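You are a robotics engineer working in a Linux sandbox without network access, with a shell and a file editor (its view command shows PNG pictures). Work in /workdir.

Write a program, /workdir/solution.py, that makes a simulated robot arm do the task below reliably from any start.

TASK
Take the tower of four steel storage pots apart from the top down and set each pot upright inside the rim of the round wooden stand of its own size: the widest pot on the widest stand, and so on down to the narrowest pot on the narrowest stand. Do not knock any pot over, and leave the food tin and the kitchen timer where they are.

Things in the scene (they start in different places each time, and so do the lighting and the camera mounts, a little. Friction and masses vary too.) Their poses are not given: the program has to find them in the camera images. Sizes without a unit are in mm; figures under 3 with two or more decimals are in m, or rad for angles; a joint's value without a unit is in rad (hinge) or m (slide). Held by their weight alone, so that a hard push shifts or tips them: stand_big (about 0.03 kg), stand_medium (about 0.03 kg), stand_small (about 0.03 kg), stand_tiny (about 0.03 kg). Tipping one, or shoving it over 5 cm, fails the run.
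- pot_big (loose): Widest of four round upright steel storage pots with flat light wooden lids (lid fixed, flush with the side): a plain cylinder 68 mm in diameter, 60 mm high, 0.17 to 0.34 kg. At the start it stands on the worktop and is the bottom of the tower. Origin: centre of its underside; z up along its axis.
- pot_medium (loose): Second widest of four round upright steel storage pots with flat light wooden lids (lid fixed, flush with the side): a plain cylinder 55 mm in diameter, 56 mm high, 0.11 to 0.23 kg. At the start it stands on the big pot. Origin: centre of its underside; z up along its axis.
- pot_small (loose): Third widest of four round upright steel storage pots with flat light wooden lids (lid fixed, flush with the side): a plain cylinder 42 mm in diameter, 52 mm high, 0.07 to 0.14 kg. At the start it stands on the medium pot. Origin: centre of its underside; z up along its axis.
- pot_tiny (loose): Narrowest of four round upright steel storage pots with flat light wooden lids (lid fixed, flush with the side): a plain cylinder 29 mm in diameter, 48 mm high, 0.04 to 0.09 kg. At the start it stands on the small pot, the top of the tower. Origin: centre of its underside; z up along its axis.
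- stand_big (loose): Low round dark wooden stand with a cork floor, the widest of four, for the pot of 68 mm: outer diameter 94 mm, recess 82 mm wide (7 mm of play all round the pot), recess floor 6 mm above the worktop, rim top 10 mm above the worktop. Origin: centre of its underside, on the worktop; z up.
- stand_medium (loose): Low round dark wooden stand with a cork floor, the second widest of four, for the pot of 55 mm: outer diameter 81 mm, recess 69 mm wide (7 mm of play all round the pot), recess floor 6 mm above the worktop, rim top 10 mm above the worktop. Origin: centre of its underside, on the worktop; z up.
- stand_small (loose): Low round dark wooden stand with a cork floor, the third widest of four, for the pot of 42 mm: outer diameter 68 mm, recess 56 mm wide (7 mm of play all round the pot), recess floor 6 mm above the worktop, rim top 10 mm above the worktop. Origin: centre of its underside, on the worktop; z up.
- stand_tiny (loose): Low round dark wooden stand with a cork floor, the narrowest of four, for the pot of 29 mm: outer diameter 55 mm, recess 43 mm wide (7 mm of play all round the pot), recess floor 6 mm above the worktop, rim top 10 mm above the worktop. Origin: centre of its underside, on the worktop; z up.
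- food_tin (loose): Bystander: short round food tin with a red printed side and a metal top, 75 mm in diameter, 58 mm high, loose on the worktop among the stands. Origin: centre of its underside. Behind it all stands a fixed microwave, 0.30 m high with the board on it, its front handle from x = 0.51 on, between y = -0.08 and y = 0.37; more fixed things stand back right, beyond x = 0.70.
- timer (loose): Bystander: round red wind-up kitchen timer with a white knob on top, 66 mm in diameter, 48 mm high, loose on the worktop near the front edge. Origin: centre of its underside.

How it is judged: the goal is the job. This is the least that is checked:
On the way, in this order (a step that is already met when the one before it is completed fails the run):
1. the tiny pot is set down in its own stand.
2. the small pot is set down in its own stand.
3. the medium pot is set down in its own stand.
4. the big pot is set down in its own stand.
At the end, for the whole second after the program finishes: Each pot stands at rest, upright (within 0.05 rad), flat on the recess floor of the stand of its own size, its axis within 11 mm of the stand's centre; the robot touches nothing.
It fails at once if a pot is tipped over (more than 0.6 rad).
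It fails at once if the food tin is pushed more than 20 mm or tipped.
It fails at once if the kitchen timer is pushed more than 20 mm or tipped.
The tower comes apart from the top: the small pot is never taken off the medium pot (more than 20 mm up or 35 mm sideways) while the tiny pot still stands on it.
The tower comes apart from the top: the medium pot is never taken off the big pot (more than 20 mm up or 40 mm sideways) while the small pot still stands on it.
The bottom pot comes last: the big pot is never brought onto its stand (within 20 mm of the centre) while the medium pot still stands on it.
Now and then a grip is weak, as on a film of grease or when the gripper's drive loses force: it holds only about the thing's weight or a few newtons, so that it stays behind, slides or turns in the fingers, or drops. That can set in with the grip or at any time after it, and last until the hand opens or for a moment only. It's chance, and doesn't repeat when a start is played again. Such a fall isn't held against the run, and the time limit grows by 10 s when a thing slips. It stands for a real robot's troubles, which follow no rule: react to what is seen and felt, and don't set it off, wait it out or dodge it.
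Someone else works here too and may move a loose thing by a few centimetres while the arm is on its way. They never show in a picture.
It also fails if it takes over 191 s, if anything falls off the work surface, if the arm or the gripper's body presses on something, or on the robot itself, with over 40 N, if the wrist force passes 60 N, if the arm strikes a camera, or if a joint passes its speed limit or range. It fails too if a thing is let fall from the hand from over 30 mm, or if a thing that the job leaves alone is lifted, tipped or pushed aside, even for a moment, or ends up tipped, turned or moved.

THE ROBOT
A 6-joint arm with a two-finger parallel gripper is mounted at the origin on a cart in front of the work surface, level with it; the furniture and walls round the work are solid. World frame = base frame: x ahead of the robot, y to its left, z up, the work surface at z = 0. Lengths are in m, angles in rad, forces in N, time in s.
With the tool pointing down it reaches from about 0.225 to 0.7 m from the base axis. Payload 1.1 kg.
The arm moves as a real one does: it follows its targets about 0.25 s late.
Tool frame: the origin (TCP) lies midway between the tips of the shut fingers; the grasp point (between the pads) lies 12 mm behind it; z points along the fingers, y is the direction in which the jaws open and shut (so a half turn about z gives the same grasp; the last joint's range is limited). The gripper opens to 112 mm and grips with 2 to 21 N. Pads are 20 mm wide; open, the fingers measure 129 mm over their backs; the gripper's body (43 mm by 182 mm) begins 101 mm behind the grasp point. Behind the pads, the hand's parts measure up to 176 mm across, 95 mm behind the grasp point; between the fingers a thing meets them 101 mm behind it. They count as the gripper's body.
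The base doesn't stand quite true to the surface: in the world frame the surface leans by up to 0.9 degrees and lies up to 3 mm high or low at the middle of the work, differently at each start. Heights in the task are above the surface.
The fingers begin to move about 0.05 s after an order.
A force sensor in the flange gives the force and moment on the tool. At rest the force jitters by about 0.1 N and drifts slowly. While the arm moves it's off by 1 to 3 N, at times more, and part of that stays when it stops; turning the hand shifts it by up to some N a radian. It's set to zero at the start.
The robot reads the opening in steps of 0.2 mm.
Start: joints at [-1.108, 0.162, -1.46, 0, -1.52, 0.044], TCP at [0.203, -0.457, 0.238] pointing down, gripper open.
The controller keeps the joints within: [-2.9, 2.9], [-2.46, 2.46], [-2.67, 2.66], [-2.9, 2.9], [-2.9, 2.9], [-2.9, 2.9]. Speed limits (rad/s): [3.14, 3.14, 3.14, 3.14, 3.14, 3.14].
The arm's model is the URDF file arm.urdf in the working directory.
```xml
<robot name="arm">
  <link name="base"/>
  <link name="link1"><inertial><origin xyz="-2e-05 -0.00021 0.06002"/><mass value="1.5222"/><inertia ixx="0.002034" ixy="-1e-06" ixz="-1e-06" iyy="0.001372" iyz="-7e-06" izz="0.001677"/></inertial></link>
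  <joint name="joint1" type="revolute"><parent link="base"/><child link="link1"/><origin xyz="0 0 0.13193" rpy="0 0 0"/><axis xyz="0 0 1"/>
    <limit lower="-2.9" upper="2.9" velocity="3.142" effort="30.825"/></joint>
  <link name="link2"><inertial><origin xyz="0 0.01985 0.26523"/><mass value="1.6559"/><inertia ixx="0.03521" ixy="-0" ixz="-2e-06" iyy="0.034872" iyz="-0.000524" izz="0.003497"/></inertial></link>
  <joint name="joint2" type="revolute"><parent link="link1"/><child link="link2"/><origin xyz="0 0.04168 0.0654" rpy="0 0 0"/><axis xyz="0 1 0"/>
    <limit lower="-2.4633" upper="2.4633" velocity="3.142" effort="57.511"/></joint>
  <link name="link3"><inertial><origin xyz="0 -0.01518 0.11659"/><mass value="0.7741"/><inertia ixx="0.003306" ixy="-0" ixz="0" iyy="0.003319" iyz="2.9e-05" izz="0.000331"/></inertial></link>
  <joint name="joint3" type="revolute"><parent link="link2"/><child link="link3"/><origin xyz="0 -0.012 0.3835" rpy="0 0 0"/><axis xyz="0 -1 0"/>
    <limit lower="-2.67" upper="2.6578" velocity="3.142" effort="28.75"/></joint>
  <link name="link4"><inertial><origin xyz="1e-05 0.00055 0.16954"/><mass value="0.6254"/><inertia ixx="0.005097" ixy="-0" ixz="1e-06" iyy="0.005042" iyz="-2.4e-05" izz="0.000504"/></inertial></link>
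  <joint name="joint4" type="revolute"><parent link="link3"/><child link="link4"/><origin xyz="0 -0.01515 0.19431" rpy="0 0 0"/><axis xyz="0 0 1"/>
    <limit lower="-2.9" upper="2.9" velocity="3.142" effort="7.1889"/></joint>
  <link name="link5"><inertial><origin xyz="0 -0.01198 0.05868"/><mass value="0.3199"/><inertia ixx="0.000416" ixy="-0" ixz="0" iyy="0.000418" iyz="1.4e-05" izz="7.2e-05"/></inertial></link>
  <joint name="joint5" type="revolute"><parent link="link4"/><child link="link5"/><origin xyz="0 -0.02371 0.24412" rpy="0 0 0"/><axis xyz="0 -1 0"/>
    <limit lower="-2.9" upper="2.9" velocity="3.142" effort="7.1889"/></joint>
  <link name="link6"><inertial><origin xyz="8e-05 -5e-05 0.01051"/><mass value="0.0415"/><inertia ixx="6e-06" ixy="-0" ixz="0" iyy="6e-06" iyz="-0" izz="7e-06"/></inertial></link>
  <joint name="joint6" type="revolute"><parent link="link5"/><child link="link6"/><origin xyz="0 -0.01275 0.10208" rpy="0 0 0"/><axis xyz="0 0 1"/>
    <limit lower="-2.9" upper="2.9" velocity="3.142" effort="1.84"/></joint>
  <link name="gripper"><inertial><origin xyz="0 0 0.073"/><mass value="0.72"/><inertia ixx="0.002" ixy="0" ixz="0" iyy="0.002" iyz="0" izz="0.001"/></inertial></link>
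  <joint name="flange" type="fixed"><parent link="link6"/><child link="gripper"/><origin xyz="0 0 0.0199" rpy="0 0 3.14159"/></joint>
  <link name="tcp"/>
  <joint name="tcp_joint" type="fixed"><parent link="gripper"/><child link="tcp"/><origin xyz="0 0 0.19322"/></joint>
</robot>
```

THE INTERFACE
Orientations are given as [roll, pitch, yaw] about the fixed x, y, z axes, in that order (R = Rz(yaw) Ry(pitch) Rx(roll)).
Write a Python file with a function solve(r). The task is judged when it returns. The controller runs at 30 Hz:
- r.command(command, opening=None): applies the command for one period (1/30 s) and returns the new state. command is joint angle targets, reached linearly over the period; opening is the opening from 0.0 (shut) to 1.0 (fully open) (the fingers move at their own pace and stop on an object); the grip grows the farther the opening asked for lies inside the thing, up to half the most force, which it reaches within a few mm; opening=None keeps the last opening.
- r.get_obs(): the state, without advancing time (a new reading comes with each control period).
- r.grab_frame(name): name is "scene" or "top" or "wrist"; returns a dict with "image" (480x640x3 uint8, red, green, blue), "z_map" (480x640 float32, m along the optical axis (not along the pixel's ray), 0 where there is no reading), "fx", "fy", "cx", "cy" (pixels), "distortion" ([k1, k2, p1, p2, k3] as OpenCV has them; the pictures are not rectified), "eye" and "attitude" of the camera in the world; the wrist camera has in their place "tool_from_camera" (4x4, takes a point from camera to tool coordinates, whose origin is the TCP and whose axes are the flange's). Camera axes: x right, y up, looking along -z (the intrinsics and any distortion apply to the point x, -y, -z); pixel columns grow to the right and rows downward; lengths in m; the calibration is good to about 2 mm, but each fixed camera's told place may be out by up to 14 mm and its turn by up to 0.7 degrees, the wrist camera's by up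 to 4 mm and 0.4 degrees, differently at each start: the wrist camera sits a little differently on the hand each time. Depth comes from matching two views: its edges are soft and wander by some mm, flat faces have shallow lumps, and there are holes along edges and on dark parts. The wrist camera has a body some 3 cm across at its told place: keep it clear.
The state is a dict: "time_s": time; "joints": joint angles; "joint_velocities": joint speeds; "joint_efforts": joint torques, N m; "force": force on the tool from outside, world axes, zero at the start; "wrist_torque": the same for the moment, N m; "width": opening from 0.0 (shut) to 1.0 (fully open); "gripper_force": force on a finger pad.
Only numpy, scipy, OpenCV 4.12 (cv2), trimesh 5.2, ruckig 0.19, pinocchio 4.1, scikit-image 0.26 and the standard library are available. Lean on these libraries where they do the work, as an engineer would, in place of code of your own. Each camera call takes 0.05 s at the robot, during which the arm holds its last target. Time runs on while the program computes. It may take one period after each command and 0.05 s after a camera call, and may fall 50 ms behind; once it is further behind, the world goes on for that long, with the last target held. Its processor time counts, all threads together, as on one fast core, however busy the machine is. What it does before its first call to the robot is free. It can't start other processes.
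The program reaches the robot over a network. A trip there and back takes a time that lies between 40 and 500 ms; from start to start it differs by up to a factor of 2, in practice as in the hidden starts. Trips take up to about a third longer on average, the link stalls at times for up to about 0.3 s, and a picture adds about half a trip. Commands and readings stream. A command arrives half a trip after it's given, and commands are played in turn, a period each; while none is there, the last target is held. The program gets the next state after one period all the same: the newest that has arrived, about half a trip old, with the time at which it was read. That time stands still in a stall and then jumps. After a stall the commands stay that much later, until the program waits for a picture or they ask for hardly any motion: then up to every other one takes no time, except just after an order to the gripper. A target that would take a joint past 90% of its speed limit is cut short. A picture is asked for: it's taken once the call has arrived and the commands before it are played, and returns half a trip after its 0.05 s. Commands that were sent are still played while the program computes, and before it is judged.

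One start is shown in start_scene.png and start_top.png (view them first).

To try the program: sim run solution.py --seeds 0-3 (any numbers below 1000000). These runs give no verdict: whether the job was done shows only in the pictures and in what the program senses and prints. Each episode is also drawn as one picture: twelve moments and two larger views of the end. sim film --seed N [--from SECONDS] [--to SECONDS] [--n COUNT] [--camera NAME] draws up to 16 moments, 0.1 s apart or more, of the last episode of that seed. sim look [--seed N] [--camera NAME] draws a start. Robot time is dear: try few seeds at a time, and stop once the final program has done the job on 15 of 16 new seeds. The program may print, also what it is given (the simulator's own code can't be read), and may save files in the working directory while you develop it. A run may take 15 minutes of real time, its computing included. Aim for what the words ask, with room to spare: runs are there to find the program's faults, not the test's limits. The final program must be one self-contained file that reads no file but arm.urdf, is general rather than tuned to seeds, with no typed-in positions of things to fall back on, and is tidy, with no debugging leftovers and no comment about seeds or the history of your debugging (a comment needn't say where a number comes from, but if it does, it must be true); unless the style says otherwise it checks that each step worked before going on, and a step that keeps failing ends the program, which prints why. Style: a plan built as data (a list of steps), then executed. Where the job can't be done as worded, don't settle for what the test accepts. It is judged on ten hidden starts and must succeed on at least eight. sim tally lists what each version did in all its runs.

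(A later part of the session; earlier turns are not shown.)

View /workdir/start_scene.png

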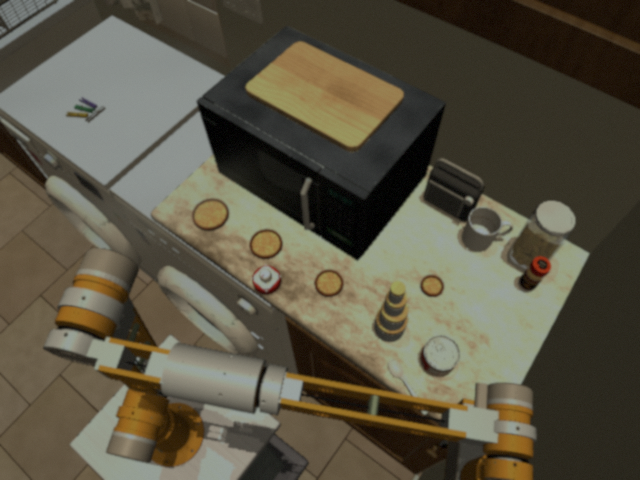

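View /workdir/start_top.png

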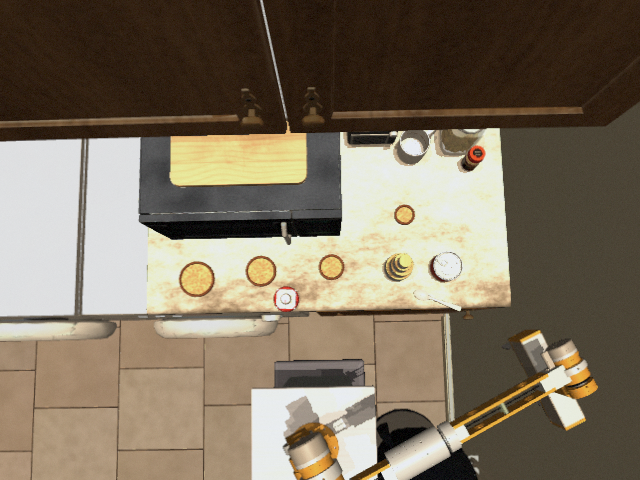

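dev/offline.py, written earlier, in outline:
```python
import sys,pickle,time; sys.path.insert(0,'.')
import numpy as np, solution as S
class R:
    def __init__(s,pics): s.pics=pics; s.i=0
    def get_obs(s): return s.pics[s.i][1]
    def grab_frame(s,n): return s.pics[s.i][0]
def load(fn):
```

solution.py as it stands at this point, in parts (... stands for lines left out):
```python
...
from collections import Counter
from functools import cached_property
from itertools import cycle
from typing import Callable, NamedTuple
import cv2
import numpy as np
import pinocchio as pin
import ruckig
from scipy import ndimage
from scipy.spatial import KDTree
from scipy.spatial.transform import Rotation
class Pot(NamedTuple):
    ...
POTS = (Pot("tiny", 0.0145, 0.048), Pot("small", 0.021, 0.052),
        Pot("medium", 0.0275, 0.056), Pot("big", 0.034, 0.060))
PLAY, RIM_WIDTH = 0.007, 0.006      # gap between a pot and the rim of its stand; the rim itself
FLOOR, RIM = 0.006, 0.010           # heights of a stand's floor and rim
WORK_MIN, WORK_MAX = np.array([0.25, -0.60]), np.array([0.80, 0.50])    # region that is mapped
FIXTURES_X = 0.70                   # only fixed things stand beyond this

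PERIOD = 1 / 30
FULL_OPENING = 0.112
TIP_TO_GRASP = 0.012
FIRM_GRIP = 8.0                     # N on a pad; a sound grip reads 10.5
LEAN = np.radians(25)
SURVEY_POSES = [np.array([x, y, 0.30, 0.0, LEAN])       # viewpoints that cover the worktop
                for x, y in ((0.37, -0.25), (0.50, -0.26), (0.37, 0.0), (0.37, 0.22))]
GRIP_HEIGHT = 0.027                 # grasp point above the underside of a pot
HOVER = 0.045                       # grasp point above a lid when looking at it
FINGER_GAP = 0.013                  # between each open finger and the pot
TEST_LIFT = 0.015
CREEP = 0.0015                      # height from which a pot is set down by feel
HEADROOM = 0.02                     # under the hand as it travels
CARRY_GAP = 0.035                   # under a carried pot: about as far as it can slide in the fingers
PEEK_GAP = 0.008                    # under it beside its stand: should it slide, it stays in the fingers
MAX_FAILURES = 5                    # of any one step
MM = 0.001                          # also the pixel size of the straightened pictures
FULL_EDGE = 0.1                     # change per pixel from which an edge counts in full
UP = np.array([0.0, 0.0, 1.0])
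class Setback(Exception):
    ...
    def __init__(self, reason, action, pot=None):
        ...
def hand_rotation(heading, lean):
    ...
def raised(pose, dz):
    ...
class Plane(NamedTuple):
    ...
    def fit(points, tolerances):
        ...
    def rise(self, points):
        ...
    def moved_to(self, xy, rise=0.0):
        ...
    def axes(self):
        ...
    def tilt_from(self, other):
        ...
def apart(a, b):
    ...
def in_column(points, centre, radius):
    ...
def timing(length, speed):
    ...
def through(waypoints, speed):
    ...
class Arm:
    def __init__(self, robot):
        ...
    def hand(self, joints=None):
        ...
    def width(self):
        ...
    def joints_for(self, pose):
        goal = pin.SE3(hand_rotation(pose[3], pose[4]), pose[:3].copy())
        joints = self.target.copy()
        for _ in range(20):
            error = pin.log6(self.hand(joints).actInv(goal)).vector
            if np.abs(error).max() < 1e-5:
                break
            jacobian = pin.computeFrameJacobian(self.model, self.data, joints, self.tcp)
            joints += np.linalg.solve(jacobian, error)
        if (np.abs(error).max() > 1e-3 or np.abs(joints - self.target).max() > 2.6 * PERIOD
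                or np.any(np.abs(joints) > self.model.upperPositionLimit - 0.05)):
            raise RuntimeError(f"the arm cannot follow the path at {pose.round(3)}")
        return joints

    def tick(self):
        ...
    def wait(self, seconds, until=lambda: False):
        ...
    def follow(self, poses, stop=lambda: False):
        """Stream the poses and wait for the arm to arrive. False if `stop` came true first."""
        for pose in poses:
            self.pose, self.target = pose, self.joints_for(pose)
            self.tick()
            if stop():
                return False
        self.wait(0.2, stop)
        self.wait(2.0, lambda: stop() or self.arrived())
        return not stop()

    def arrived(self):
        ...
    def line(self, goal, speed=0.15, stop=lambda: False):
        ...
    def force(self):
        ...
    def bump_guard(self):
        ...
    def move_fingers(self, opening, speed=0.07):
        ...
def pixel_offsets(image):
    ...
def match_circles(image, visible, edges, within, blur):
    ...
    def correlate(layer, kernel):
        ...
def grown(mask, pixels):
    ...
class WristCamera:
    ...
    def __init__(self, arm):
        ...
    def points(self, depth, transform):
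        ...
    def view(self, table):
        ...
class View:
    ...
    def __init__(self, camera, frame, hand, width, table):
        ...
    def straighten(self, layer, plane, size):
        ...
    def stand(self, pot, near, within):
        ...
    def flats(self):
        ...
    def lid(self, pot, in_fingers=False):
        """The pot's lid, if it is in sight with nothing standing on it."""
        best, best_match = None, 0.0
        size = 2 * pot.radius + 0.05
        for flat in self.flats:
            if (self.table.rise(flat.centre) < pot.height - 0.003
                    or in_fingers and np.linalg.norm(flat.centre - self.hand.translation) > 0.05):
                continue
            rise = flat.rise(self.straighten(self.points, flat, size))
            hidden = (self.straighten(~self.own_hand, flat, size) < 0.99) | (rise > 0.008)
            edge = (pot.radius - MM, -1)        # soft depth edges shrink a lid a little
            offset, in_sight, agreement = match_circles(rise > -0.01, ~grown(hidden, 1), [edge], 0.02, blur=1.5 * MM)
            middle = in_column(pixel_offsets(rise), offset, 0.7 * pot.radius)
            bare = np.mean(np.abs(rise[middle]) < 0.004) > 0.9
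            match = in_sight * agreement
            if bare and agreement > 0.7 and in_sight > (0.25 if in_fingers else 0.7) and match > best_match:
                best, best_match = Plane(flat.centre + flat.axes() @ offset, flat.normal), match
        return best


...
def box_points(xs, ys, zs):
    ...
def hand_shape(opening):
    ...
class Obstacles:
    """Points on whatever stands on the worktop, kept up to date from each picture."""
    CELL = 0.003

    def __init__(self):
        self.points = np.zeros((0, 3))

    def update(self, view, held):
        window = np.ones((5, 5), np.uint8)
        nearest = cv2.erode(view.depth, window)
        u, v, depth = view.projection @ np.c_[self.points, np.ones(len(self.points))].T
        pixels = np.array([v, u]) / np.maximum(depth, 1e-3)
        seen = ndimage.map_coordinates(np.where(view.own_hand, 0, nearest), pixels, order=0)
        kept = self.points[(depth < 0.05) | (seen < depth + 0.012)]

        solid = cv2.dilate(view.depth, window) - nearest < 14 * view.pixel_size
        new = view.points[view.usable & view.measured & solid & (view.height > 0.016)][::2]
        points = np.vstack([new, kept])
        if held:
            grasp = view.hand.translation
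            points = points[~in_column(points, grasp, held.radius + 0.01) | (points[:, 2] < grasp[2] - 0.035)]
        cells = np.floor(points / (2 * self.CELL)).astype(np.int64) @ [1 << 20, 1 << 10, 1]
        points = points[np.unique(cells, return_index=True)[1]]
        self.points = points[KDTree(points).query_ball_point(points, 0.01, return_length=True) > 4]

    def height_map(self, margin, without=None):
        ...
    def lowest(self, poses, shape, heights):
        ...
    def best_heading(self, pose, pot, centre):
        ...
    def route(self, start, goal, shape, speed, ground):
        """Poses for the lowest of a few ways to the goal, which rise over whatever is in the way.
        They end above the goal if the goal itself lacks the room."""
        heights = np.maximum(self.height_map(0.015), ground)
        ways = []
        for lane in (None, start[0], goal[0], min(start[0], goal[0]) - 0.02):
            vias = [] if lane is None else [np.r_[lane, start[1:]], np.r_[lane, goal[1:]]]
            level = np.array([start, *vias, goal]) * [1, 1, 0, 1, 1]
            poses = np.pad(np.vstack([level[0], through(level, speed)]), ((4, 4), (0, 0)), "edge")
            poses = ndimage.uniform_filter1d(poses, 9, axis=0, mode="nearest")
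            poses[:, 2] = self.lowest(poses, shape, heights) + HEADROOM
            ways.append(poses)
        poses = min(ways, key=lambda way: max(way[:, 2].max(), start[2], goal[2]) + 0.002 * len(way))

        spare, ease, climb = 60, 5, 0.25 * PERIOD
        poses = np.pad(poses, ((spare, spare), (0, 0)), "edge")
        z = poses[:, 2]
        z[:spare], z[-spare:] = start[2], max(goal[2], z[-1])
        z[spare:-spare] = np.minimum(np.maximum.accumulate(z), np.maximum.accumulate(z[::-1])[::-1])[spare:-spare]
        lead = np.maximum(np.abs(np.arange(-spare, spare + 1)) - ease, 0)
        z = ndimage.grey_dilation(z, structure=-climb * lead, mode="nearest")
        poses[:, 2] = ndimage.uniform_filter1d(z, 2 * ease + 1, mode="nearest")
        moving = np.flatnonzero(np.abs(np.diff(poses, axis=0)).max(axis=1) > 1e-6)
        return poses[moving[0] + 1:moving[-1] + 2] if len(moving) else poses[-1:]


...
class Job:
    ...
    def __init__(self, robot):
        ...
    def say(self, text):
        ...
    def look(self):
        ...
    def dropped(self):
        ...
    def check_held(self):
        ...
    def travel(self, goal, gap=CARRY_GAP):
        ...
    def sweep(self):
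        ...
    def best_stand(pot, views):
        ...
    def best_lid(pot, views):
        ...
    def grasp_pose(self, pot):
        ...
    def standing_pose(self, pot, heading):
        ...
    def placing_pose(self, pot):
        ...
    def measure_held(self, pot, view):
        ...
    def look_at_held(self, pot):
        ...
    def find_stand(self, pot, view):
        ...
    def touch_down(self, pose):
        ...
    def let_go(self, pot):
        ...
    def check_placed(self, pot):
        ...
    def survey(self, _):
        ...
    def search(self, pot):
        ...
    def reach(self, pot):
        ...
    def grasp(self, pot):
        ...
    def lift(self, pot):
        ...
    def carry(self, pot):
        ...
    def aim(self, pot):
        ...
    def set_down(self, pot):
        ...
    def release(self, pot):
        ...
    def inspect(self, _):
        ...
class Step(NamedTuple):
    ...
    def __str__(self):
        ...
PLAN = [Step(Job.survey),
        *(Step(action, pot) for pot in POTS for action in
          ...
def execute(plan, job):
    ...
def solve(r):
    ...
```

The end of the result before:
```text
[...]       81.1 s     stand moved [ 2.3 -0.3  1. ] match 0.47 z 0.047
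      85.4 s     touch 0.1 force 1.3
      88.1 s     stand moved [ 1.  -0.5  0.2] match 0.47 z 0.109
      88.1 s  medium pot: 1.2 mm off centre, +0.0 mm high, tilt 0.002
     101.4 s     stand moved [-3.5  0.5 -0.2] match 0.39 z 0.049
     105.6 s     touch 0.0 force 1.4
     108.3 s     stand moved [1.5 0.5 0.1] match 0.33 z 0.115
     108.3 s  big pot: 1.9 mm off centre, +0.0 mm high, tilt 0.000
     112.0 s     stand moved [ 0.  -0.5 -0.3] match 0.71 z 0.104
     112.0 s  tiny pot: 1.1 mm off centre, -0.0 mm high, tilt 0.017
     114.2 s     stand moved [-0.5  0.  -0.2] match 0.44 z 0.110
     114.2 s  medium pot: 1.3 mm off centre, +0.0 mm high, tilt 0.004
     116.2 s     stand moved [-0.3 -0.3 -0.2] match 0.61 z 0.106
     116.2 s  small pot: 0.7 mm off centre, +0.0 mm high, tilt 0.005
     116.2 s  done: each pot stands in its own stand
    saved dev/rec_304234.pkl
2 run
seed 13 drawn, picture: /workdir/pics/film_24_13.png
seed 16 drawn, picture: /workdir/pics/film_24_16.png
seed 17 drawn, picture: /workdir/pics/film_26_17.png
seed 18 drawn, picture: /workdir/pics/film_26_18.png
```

```bash
cd /workdir; python - <<'E'
import sys,glob; sys.path[:0]=['dev','.']
from offline import *
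from scipy.spatial import KDTree
for fn in sorted(glob.glob('dev/rec_*.pkl')):
    r,j,log=load(fn)
    q=np.array([l[0] for l in log]);v=np.abs(np.diff(q,axis=0)).max(0)*30
    r.i=1;vw=j.look();P=vw.points;k=vw.usable&(P[...,0]<.395)&(P[...,0]>.34)&(P[...,1]<-.24)&(P[...,1]>-.42)&(vw.height<.04)
    sp=np.percentile(vw.height[k],99.5)
    # measured hand against the map as known at each time; the pot being worked on is left out
    worst=(9,);n=1
    for qc,o,s in log[::2]:
        while n<len(r.pics) and r.pics[n][1]['time_s']<=s['time_s']:
            r.i=n;st=r.get_obs();j.held=min(S.POTS,key=lambda p:abs(2*p.radius-st['width']*.112)) if st['gripper_force']>1 else None
            j.look();n+=1;pts=j.obstacles.points
        if n<3: continue
        h=j.arm.hand(s['joints']);w=s['width']*.112
        p=pts[~S.in_column(pts,h.translation,max(w/2,.02)+.008)]
        H=S.hand_shape(w)@h.rotation.T+h.translation
        p=p[np.linalg.norm(p-h.translation,axis=1)<.23]
        if len(p):
            d=KDTree(p).query(H)[0];worst=min(worst,(round(d.min(),3),s['time_s'],H[d.argmin()].round(3).tolist()))
    print(fn,v.round(1),'q5',q[:,4].max().round(2),'spoon',round(sp,3),'clear',worst)
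E
```

```bash
cd /workdir; sed -n '/^# -* the job/,$p' solution.py
```

```text
dev/rec_299323.pkl [1.5 0.8 0.8 0.8 0.6 1.8] q5 -0.46 spoon 0.03 clear (np.float64(0.017), 51.6, [0.435, -0.174, 0.135])
dev/rec_300702.pkl [1.4 1.  0.8 0.9 0.5 1.8] q5 -0.45 spoon 0.022 clear (np.float64(0.016), 46.375, [0.523, -0.083, 0.145])
dev/rec_302075.pkl [1.4 0.7 0.8 0.8 0.7 1.8] q5 -0.47 spoon 0.012 clear (np.float64(0.019), 49.9, [0.427, 0.292, 0.14])
dev/rec_302648.pkl [1.4 0.8 1.1 0.9 0.6 1.9] q5 -0.52 spoon 0.016 clear (np.float64(0.019), 110.4583, [0.427, 0.129, 0.088])
dev/rec_303099.pkl [1.4 0.8 0.9 0.9 0.6 1.8] q5 -0.46 spoon 0.025 clear (np.float64(0.016), 35.05, [0.446, 0.086, 0.13])
dev/rec_303998.pkl [1.3 0.8 1.1 0.8 0.6 1.8] q5 -0.49 spoon 0.026 clear (np.float64(0.013), 57.55, [0.597, -0.319, 0.076])
dev/rec_304234.pkl [1.5 0.8 0.9 0.9 0.8 1.9] q5 -0.48 spoon 0.033 clear (np.float64(0.021), 75.7083, [0.441, -0.327, 0.074])
dev/rec_305652.pkl [1.5 0.8 0.9 0.9 0.6 1.8] q5 -0.48 spoon 0.017 clear (np.float64(0.014), 38.5083, [0.423, -0.161, 0.131])
dev/rec_305692.pkl [1.4 0.7 0.8 0.9 0.8 1.9] q5 -0.46 spoon 0.014 clear (np.float64(0.021), 50.2417, [0.43, 0.309, 0.142])
```

```text
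# ---------------------------------------------------------------------------------- the job

class Job:
    """What is known about the scene, and the steps of the plan."""

    def __init__(self, robot):
        self.arm = Arm(robot)
        self.camera = WristCamera(self.arm)
        self.obstacles = Obstacles()
        self.table = Plane(np.array([*(WORK_MIN + WORK_MAX) / 2, 0.0]), UP)
        self.lids = {}          # pot -> where its lid was last seen, or is expected
        self.stands = {}        # pot -> where the floor of its stand was last seen
        self.placed = set()
        self.sweep_shifts = cycle((0.0, 0.04, -0.04))
        self.held = None        # the pot in the fingers
        self.base = None        # the middle of its underside, in the hand frame
        self.lean = LEAN        # the lean of the hand at which it is upright

    def say(self, text):
        print(f"{self.arm.state['time_s']:6.1f} s  {text}")

    def look(self):
        view = self.camera.view(self.table)
        self.table = view.table
        self.obstacles.update(view, self.held)
        return view

    def dropped(self):
        return self.held is not None and self.arm.width < 2 * self.held.radius - 0.005

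    def check_held(self):
        if self.dropped():
            self.lids[self.held] = self.held = None
            raise Setback("the pot fell out of the fingers", Job.search)

    def travel(self, goal, gap=CARRY_GAP):
        """Move over the worktop to the goal, or to as near above it as there is room."""
        arm = self.arm
        shape = hand_shape(max(arm.opening, arm.width))
        if self.held:
            turns = np.linspace(0, 2 * np.pi, 20)
            edge = self.held.radius * np.column_stack([np.cos(turns), np.sin(turns), 0 * turns])
            underside = np.vstack([edge, edge / 2]) - (gap - HEADROOM) * UP
            shape = np.vstack([shape, self.base + underside @ hand_rotation(0.0, self.lean)])
        rims = max(self.table.moved_to(pose[:2], RIM).centre[2] for pose in (arm.pose, goal))
        arm.follow(self.obstacles.route(arm.pose, goal, shape, 0.3 if self.held else 0.4, rims), self.dropped)
        self.check_held()

    def sweep(self):
        """Pictures of the whole worktop, from the nearer end on and from new places each time."""
        shift = next(self.sweep_shifts)
        for pose in SURVEY_POSES[::1 if self.arm.pose[1] < 0 else -1]:
            self.travel(pose + [0, shift, 0, 0, 0])
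            yield self.look()

    @staticmethod
    def best_stand(pot, views):
        sightings = [view.stand(pot, view.hand.translation + [0.1, 0, 0], 0.2) for view in views]
        return max(sightings, key=lambda sighting: sighting[1])[0]

    @staticmethod
    def best_lid(pot, views):
        sightings = [(apart(lid.centre, view.hand.translation), lid) for view in views if (lid := view.lid(pot))]
        return min(sightings, key=lambda sighting: sighting[0])[1] if sightings else None

    def grasp_pose(self, pot):
        """The hand pose for grasping the pot, and whether the hand has room there."""
        lid = self.lids[pot]
        pose = np.r_[lid.centre - lid.normal * (pot.height - GRIP_HEIGHT), 0.0, LEAN]
        pose[3], room = self.obstacles.best_heading(pose, pot, lid.centre)
        return pose, room

    def standing_pose(self, pot, heading):
        """The hand pose at which the held pot stands upright in the middle of its stand."""
        return np.r_[self.stands[pot].centre - hand_rotation(heading, self.lean) @ self.base, heading, self.lean]

    def placing_pose(self, pot):
        """The standing pose with the best heading, and whether the hand has room there."""
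        heading, room = self.obstacles.best_heading(self.standing_pose(pot, 0.0), pot, self.stands[pot].centre)
        return self.standing_pose(pot, heading), room

    def measure_held(self, pot, view):
        """Update how the pot sits in the fingers; False if its lid is not between them."""
        lid = view.lid(pot, in_fingers=True)
        if lid is None:
            return False
        axis, upright = (view.hand.rotation.T @ plane.normal for plane in (lid, view.table))
        turn = np.arctan2(axis[0], -axis[2]) - np.arctan2(upright[0], -upright[2])
        if abs(turn) < 0.03:
            turn, axis = 0.0, upright
        self.lean = self.arm.pose[4] + turn
        self.base = (view.hand.actInv(lid.centre) - pot.height * axis) * [1, 0, 1]
        self.lids[pot] = lid
        self.say(f"   held {(hand_rotation(0., self.lean) @ self.base * 1000).round(1)} turn {turn:.3f} grip {self.arm.state['gripper_force']:.1f}")  # DEV
        return True

    def look_at_held(self, pot):
        view = self.look()
        if not self.measure_held(pot, view):
            self.arm.wait(0.3)
            self.check_held()
            raise Setback("the pot's lid is not seen between the fingers", Job.carry)
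        return view

    def find_stand(self, pot, view):
        """Update where the pot's stand is. Returns how far off it was, or None if it is not seen."""
        known = self.stands[pot].centre
        floor, _ = view.stand(pot, known, 0.06)
        if floor is None:
            return None
        self.say(f"   stand moved {((floor.centre - known) * 1000).round(1)} match {_:.2f} z {self.arm.pose[2]:.3f}")  # DEV
        self.stands[pot] = floor
        return apart(floor.centre, known)

    def touch_down(self, pose):
        """From just above the pose, creep down until the pot is felt to stand: pressing harder
        bends the arm and drags the stand. Returns the height that is left above the pose."""
        arm = self.arm
        arm.wait(0.3)
        free = arm.force()[2]
        arm.line(raised(pose, -0.003), 0.002, lambda: arm.state["force"][2] > free + 1.2 or self.dropped())
        left = arm.hand().translation[2] - pose[2]
        self.say(f"   touch {left * 1000:.1f} force {arm.state['force'][2] - free:.1f}")  # DEV
        arm.line(raised(pose, left))
        return left

    def let_go(self, pot):
        """Open the fingers and rise to where the whole pot can be seen."""
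        arm = self.arm
        arm.move_fingers(2 * (pot.radius + FINGER_GAP))
        if not arm.wait(2.0, lambda: arm.width > arm.opening - 0.006):
            raise RuntimeError("the fingers do not open")
        self.held = None
        arm.line(raised(arm.pose, pot.height - GRIP_HEIGHT + HOVER), 0.25)

    def check_placed(self, pot):
        """From just above it, see that the pot stands flat on the floor of its stand."""
        self.placed.discard(pot)
        view = self.look()
        self.find_stand(pot, view)
        lid = self.lids[pot] = view.lid(pot)
        floor = self.stands[pot]
        if lid is None:
            raise Setback(f"the {pot.name} pot is not seen in its stand", Job.search, pot)
        off, high, tilt = apart(lid.centre, floor.centre), floor.rise(lid.centre) - pot.height, lid.tilt_from(floor)
        report = f"{pot.name} pot: {off / MM:.1f} mm off centre, {high / MM:+.1f} mm high, tilt {tilt:.3f}"
        if off > PLAY + MM or abs(high) > 0.002 or tilt > 0.05:
            raise Setback(report, Job.search, pot)
        self.say(report)
        self.placed.add(pot)

    # The steps.

    def survey(self, _):
        """Find the tower and the four stands."""
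        if not len(self.obstacles.points):
            self.arm.line(SURVEY_POSES[0], 0.4)
        views = list(self.sweep())
        top = self.best_lid(POTS[0], views)
        if top is None:
            raise Setback("the top of the tower is not seen", Job.survey)
        for pot in POTS:
            self.stands[pot] = self.best_stand(pot, views)
            if self.stands[pot] is None:
                raise Setback(f"the {pot.name} stand is not seen", Job.survey)
            self.lids[pot] = top
            top = Plane(top.centre - pot.height * UP, UP)
            self.say(f"   stand {pot.name} {self.stands[pot].centre.round(4)} lid {self.lids[pot].centre.round(4)}")  # DEV

    def search(self, pot):
        """Find a pot that is not where it was expected; nothing to do if it is."""
        if self.lids[pot]:
            return
        self.arm.line(np.r_[self.arm.pose[:2], max(self.arm.pose[2], 0.25), self.arm.pose[3:]], 0.3)
        self.arm.opening = 2 * (pot.radius + FINGER_GAP)
        self.lids[pot] = self.look().lid(pot) or self.best_lid(pot, list(self.sweep()))
        if self.lids[pot] is None:
            raise Setback("the pot is not seen standing anywhere", Job.search)

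    def reach(self, pot):
        """Hover over the pot and see where it is now."""
        self.arm.opening = 2 * (pot.radius + FINGER_GAP)
        expected = self.lids[pot].centre
        self.travel(np.r_[expected + HOVER * UP, self.grasp_pose(pot)[0][3:]])
        lid = self.lids[pot] = self.look().lid(pot)
        if lid is None:
            raise Setback("the pot is not where it was", Job.search)
        self.say(f"   lid {lid.centre.round(4)} moved {((lid.centre - expected) * 1000).round(1)}")  # DEV
        if apart(lid.centre, expected) > 0.012:
            raise Setback("the pot has been moved", Job.reach)

    def grasp(self, pot):
        """Lower the open fingers round the pot, centre them on it and close them."""
        arm = self.arm
        pose, room = self.grasp_pose(pot)
        if not room:
            raise Setback("the fingers have no room beside the pot", Job.reach)
        above = np.r_[pose[:2], arm.pose[2], pose[3:]]
        clear = arm.follow(np.vstack([through([arm.pose, above], 0.2), through([above, pose], 0.06)]), arm.bump_guard())
        lid = self.look().lid(pot) if clear else None
        if lid is None or apart(lid.centre, self.lids[pot].centre) > 0.008:
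            arm.line(above, 0.3)
            raise Setback("the pot is not between the fingers", Job.reach)
        shift = lid.centre - self.lids[pot].centre
        self.say(f"   grasp margin {self.obstacles.margin} heading {pose[3]:.1f} shift {(shift * 1000).round(1)}")  # DEV
        if np.linalg.norm(shift) > 0.0015:
            arm.line(pose + [*shift, 0, 0])
        self.lids[pot] = lid
        arm.move_fingers(2 * pot.radius - 0.010, 0.05)
        firm = arm.wait(1.5, lambda: arm.state["gripper_force"] > FIRM_GRIP)
        if not firm or abs(arm.width - 2 * pot.radius) > 0.003:
            reason = f"poor grip: {arm.state['gripper_force']:.1f} N at {arm.width / MM:.1f} mm"
            self.let_go(pot)
            raise Setback(reason, Job.reach)
        self.held = pot

    def lift(self, pot):
        """Lift a little and see that the pot comes along; if not, put it back."""
        arm = self.arm
        start, lid = arm.pose, self.lids[pot]
        arm.line(raised(start, TEST_LIFT))
        seen = self.measure_held(pot, self.look())
        lifted = self.lids[pot].centre[2] - lid.centre[2] if seen else TEST_LIFT
        grip = arm.state["gripper_force"]
        if not seen or lifted < TEST_LIFT - 0.004 or grip < FIRM_GRIP:
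            if lifted > 0.002:
                standing = raised(arm.pose, -lifted)
                arm.line(raised(standing, CREEP), 0.04)
                self.touch_down(standing)
            self.let_go(pot)
            self.lids[pot] = lid
            raise Setback(f"the pot slips: it rose {lifted / MM:.0f} mm, grip {grip:.1f} N", Job.reach)

    def carry(self, pot):
        """Bring the pot over its stand and see how it sits in the fingers now. The pot may hide
        the stand from here, but less so if the stand has been moved."""
        self.travel(raised(self.placing_pose(pot)[0], CARRY_GAP))
        self.find_stand(pot, self.look_at_held(pot))

    def aim(self, pot):
        """Hold the pot low and a little to one side, to see past it exactly where the stand is."""
        pose = raised(self.placing_pose(pot)[0], PEEK_GAP)
        for ahead, aside in ((-0.025, 0.0), (-0.02, 0.07), (-0.02, -0.07)):
            self.travel(pose + [*hand_rotation(pose[3], 0.0)[:2, :2] @ [ahead, aside], 0, 0, 0], PEEK_GAP)
            shift = self.find_stand(pot, self.look_at_held(pot))
            if shift is not None and shift > 0.008:
                raise Setback("the stand has been moved", Job.aim)
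            if shift is not None:
                return
        raise Setback("the stand is not where it was", Job.aim)

    def set_down(self, pot):
        """Move over the stand and lower the pot onto its floor."""
        arm = self.arm
        pose, room = self.placing_pose(pot)
        if not room:
            raise Setback("the fingers have no room beside the stand", Job.carry)
        self.say(f"   place margin {self.obstacles.margin} heading {pose[3]:.1f}")  # DEV
        self.travel(raised(pose, PEEK_GAP), PEEK_GAP)
        above, bumped = arm.pose, arm.bump_guard()
        clear = arm.line(raised(pose, CREEP), 0.04, lambda: bumped() or self.dropped())
        self.check_held()
        if not clear or self.touch_down(pose) > 0.0033 and not self.dropped():
            arm.line(raised(above, 0.01), 0.3)
            raise Setback("the pot meets something above the floor of the stand", Job.carry)

    def release(self, pot):
        """Let go and see that the pot stands in its stand."""
        self.let_go(pot)
        self.check_placed(pot)

    def inspect(self, _):
        """Visit the pots that were set down earlier, in case they have been disturbed since."""
        for pot in sorted(POTS[:-1], key=lambda pot: self.lids[pot].centre[1]):
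            self.travel(np.r_[self.lids[pot].centre + HOVER * UP, 0.0, LEAN])
            self.check_placed(pot)


class Step(NamedTuple):
    action: Callable
    pot: Pot | None = None

    def __str__(self):
        return self.action.__name__ + (f" ({self.pot.name} pot)" if self.pot else "")


PLAN = [Step(Job.survey),
        *(Step(action, pot) for pot in POTS for action in
          (Job.search, Job.reach, Job.grasp, Job.lift, Job.carry, Job.aim, Job.set_down, Job.release)),
        Step(Job.inspect)]


def execute(plan, job):
    failures = Counter()
    index = 0
    while index < len(plan):
        step = plan[index]
        index += 1
        if step.pot in job.placed:
            continue
        try:
            step.action(job, step.pot)
        except Setback as setback:
            job.say(f"{step}: {setback}")
            failures[step] += 1
            if failures[step] == MAX_FAILURES:
                raise RuntimeError(f"{step} keeps failing: {setback}") from setback
            index = plan.index(Step(setback.action, setback.pot or step.pot))
    job.say("done: each pot stands in its own stand")


def solve(r):
    try:
        execute(PLAN, Job(r))
    except RuntimeError as error:
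        print(f"Stopped: {error}")
```

```bash
cd /workdir; python - <<'E'
import sys,glob; sys.path[:0]=['dev','.']
from offline import *
import cv2
for fn in sorted(glob.glob('dev/rec_*.pkl')):
    r,j,log=load(fn)
    c=j.camera;f=r.pics[0][0]
    d=cv2.remap(f['z_map'],*c.maps,cv2.INTER_NEAREST);x,y,z=c.points(d,c.mount)[d>0].T
    pads=(abs(x)<.005)&(z>-.02)&(z<-.005);sd=[y[pads&(abs(s*y-.056)<.008)] for s in(-1,1)]
    r.i=1;vw=j.look();P=vw.points;k=~S.grown(vw.own_hand,14)&(P[...,0]<.40)&(P[...,0]>.34)&(P[...,1]<-.25)&(P[...,1]>-.42)&(vw.height<.04)&(vw.height>.004)
    h=cv2.medianBlur(vw.height,5)[k]
    print(fn,[len(s) for s in sd],[round(np.median(s)*1e3,1) for s in sd],'corr',round((c.mount[1,3]-f['tool_from_camera'][1,3])*1e3,1),'spoon',k.sum(),np.percentile(h,[50,95,100]).round(4))
E
```

```text
dev/rec_299323.pkl [232, 375] [np.float32(-56.5), np.float32(56.5)] corr 3.2 spoon 690 [0.0054 0.0087 0.0092]
dev/rec_300702.pkl [151, 338] [np.float32(-56.1), np.float32(56.1)] corr -0.5 spoon 817 [0.0055 0.0087 0.0092]
dev/rec_302075.pkl [157, 316] [np.float32(-56.1), np.float32(56.1)] corr 0.8 spoon 857 [0.0054 0.0089 0.0095]
dev/rec_302648.pkl [229, 285] [np.float32(-55.8), np.float32(55.8)] corr -1.5 spoon 871 [0.0052 0.0088 0.0098]
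dev/rec_303099.pkl [178, 378] [np.float32(-56.0), np.float32(56.0)] corr 4.3 spoon 867 [0.0053 0.009  0.0103]
dev/rec_303998.pkl [208, 279] [np.float32(-56.2), np.float32(56.2)] corr 1.3 spoon 765 [0.0055 0.0083 0.0091]
dev/rec_304234.pkl [190, 348] [np.float32(-56.3), np.float32(56.4)] corr -0.4 spoon 878 [0.0055 0.009  0.0093]
dev/rec_305652.pkl [146, 286] [np.float32(-56.0), np.float32(56.0)] corr 1.1 spoon 774 [0.0053 0.0086 0.0091]
dev/rec_305692.pkl [179, 339] [np.float32(-56.0), np.float32(56.0)] corr 2.0 spoon 705 [0.0055 0.0086 0.0096]
```

```bash
cd /workdir; python - <<'E'
exec(open('dev/ed.py').read())
s=''.join(l for l in s.splitlines(True) if '# DEV' not in l)
rep('''        if (np.abs(error).max() > 1e-3 or np.abs(joints - self.target).max() > 2.6 * PERIOD
''','''        if (np.abs(error).max() > 1e-3 or np.abs(joints - self.target).max() > 0.3
''')
rep('''            self.pose, self.target = pose, self.joints_for(pose)
            self.tick()
''','''            self.pose, joints = pose, self.joints_for(pose)
            periods = int(np.abs(joints - self.target).max() / (JOINT_SPEED * PERIOD)) + 1
            for self.target in np.linspace(self.target, joints, periods + 1)[1:]:
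                self.tick()
''')
rep("FULL_OPENING = 0.112\n","JOINT_SPEED = 2.3                   # rad/s, the most that is asked of a joint\nFULL_OPENING = 0.112\n")
rep('''    def survey(self, _):
        """Find the tower and the four stands."""
        if not len(self.obstacles.points):
            self.arm.line(SURVEY_POSES[0], 0.4)
''','''    def leave_start(self, _):
        """Go to the first viewpoint, on a line that stays higher than the tower."""
        if not self.arm.line(SURVEY_POSES[0], 0.4) or not self.arm.arrived():
            raise Setback("the arm has not reached the first viewpoint", Job.leave_start)

    def survey(self, _):
        """Find the tower and the four stands."""
''')
rep("if not self.arm.line(SURVEY_POSES[0], 0.4) or not self.arm.arrived():","self.arm.line(SURVEY_POSES[0], 0.4)\n        if not self.arm.arrived():")
rep("PLAN = [Step(Job.survey),","PLAN = [Step(Job.leave_start),\n        Step(Job.survey),")
rep("((-0.025, 0.0), (-0.02, 0.07), (-0.02, -0.07))","((-0.025, 0.0), (-0.045, 0.0), (-0.02, 0.07), (-0.02, -0.07))")
rep('''            if shift is not None and shift > 0.008:
                raise Setback("the stand has been moved", Job.aim)
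            if shift is not None:
                return
''','''            if shift is None:
                continue
            if shift > 0.008:
                raise Setback("the stand has been moved", Job.aim)
            return
''')
rep('''        if not clear or self.touch_down(pose) > 0.0033 and not self.dropped():
            arm.line(raised(above, 0.01), 0.3)
''','''        on_floor = clear and self.touch_down(pose) < 0.8 * (RIM - FLOOR)
        self.check_held()
        if not on_floor:
            arm.line(raised(above, 0.01), 0.3)
''')
rep('''lambda: bumped() or self.dropped())
        self.check_held()
''','''lambda: bumped() or self.dropped())
''')
rep("or in_fingers and np.linalg.norm(flat.centre - self.hand.translation) > 0.05):","or (in_fingers and np.linalg.norm(flat.centre - self.hand.translation) > 0.05)):")
rep('''        spare, ease, climb = 60, 5, 0.25 * PERIOD
''','''        # Rise once and sink once, at a limited and smoothed rate, never lower than is needed.
        spare, ease, climb = 60, 5, 0.25 * PERIOD
''')
rep('''    def update(self, view, held):
''','''    def update(self, view, held):
        """Drop the points the camera now sees through and add the new ones, leaving out the held
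        pot, the streaks along depth edges and lone specks."""
''')
rep('''        if abs(turn) < 0.03:
''','''        if abs(turn) < 0.03:        # within the noise of the measurement
''')
rep('''        self.base = (view.hand.actInv(lid.centre) - pot.height * axis) * [1, 0, 1]
''','''        self.base = view.hand.actInv(lid.centre) - pot.height * axis
        self.base[1] = 0.0          # the jaws centre it
''')
save()
E
cat > dev/stress.py <<'E'
exec(open('dev/rec.py').read())
J=mod.Job
carry0,find0=J.carry,J.find_stand
turned=set();blind={}
def carry(self,pot):
    carry0(self,pot)
    if pot.name in('tiny','medium') and pot not in turned:   # make the pot lean without the program knowing
        turned.add(pot); d=.25 if pot.name=='tiny' else -.2
        self.arm.line(self.arm.pose+[0,0,.01,0,d]); self.lean+=d
        self.look_at_held(pot); print('TURN',d,'lean wanted',round(self.lean,3),'hand',round(self.arm.pose[4],3))
def find(self,pot,view):
    if self.held and blind.get(pot,0)<{'small':2,'medium':3,'big':4}.get(pot.name,0):
        blind[pot]=blind.get(pot,0)+1; return None
    o=find0(self,pot,view); print('  find',pot.name,o and round(o,4)); return o
J.carry,J.find_stand=carry,find
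mod.PLAN[:]=[mod.Step(carry,s.pot) if s.action is carry0 else s for s in mod.PLAN]
E
sim run dev/stress.py --seeds 5; python -m pyflakes solution.py 2>&1 | head; awk 'length>120' solution.py
```

```text
seed 5: ran (123.5 s, 4.51 s of it while the program computed)
  peaks (forces smoothed over 0.04 s; joint_speed as a share of its limit): {'wrist_N': 4.12, 'joint_speed': 0.56}
  printed:
      find tiny None
    TURN 0.25 lean wanted 0.438 hand 0.686
      find tiny 0.0029
      find tiny 0.0017
      34.5 s  tiny pot: 1.6 mm off centre, +0.0 mm high, tilt 0.008
      find small 0.0024
      find small 0.0011
      57.7 s  small pot: 0.5 mm off centre, +0.0 mm high, tilt 0.004
    TURN -0.2 lean wanted 0.434 hand 0.236
      find medium 0.0027
      find medium 0.0014
      85.7 s  medium pot: 1.6 mm off centre, +0.0 mm high, tilt 0.003
      find big 0.0028
      find big 0.0025
     113.4 s  big pot: 1.2 mm off centre, +0.1 mm high, tilt 0.001
      find small 0.0
     115.9 s  small pot: 0.6 mm off centre, +0.1 mm high, tilt 0.006
      find medium 0.0007
     119.0 s  medium pot: 1.9 mm off centre, +0.1 mm high, tilt 0.002
      find tiny 0.0005
     121.9 s  tiny pot: 1.7 mm off centre, +0.0 mm high, tilt 0.019
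     121.9 s  done: each pot stands in its own stand
    saved dev/rec_304053.pkl
seed 5 drawn, picture: /workdir/pics/film_27_5.png
1 run
```

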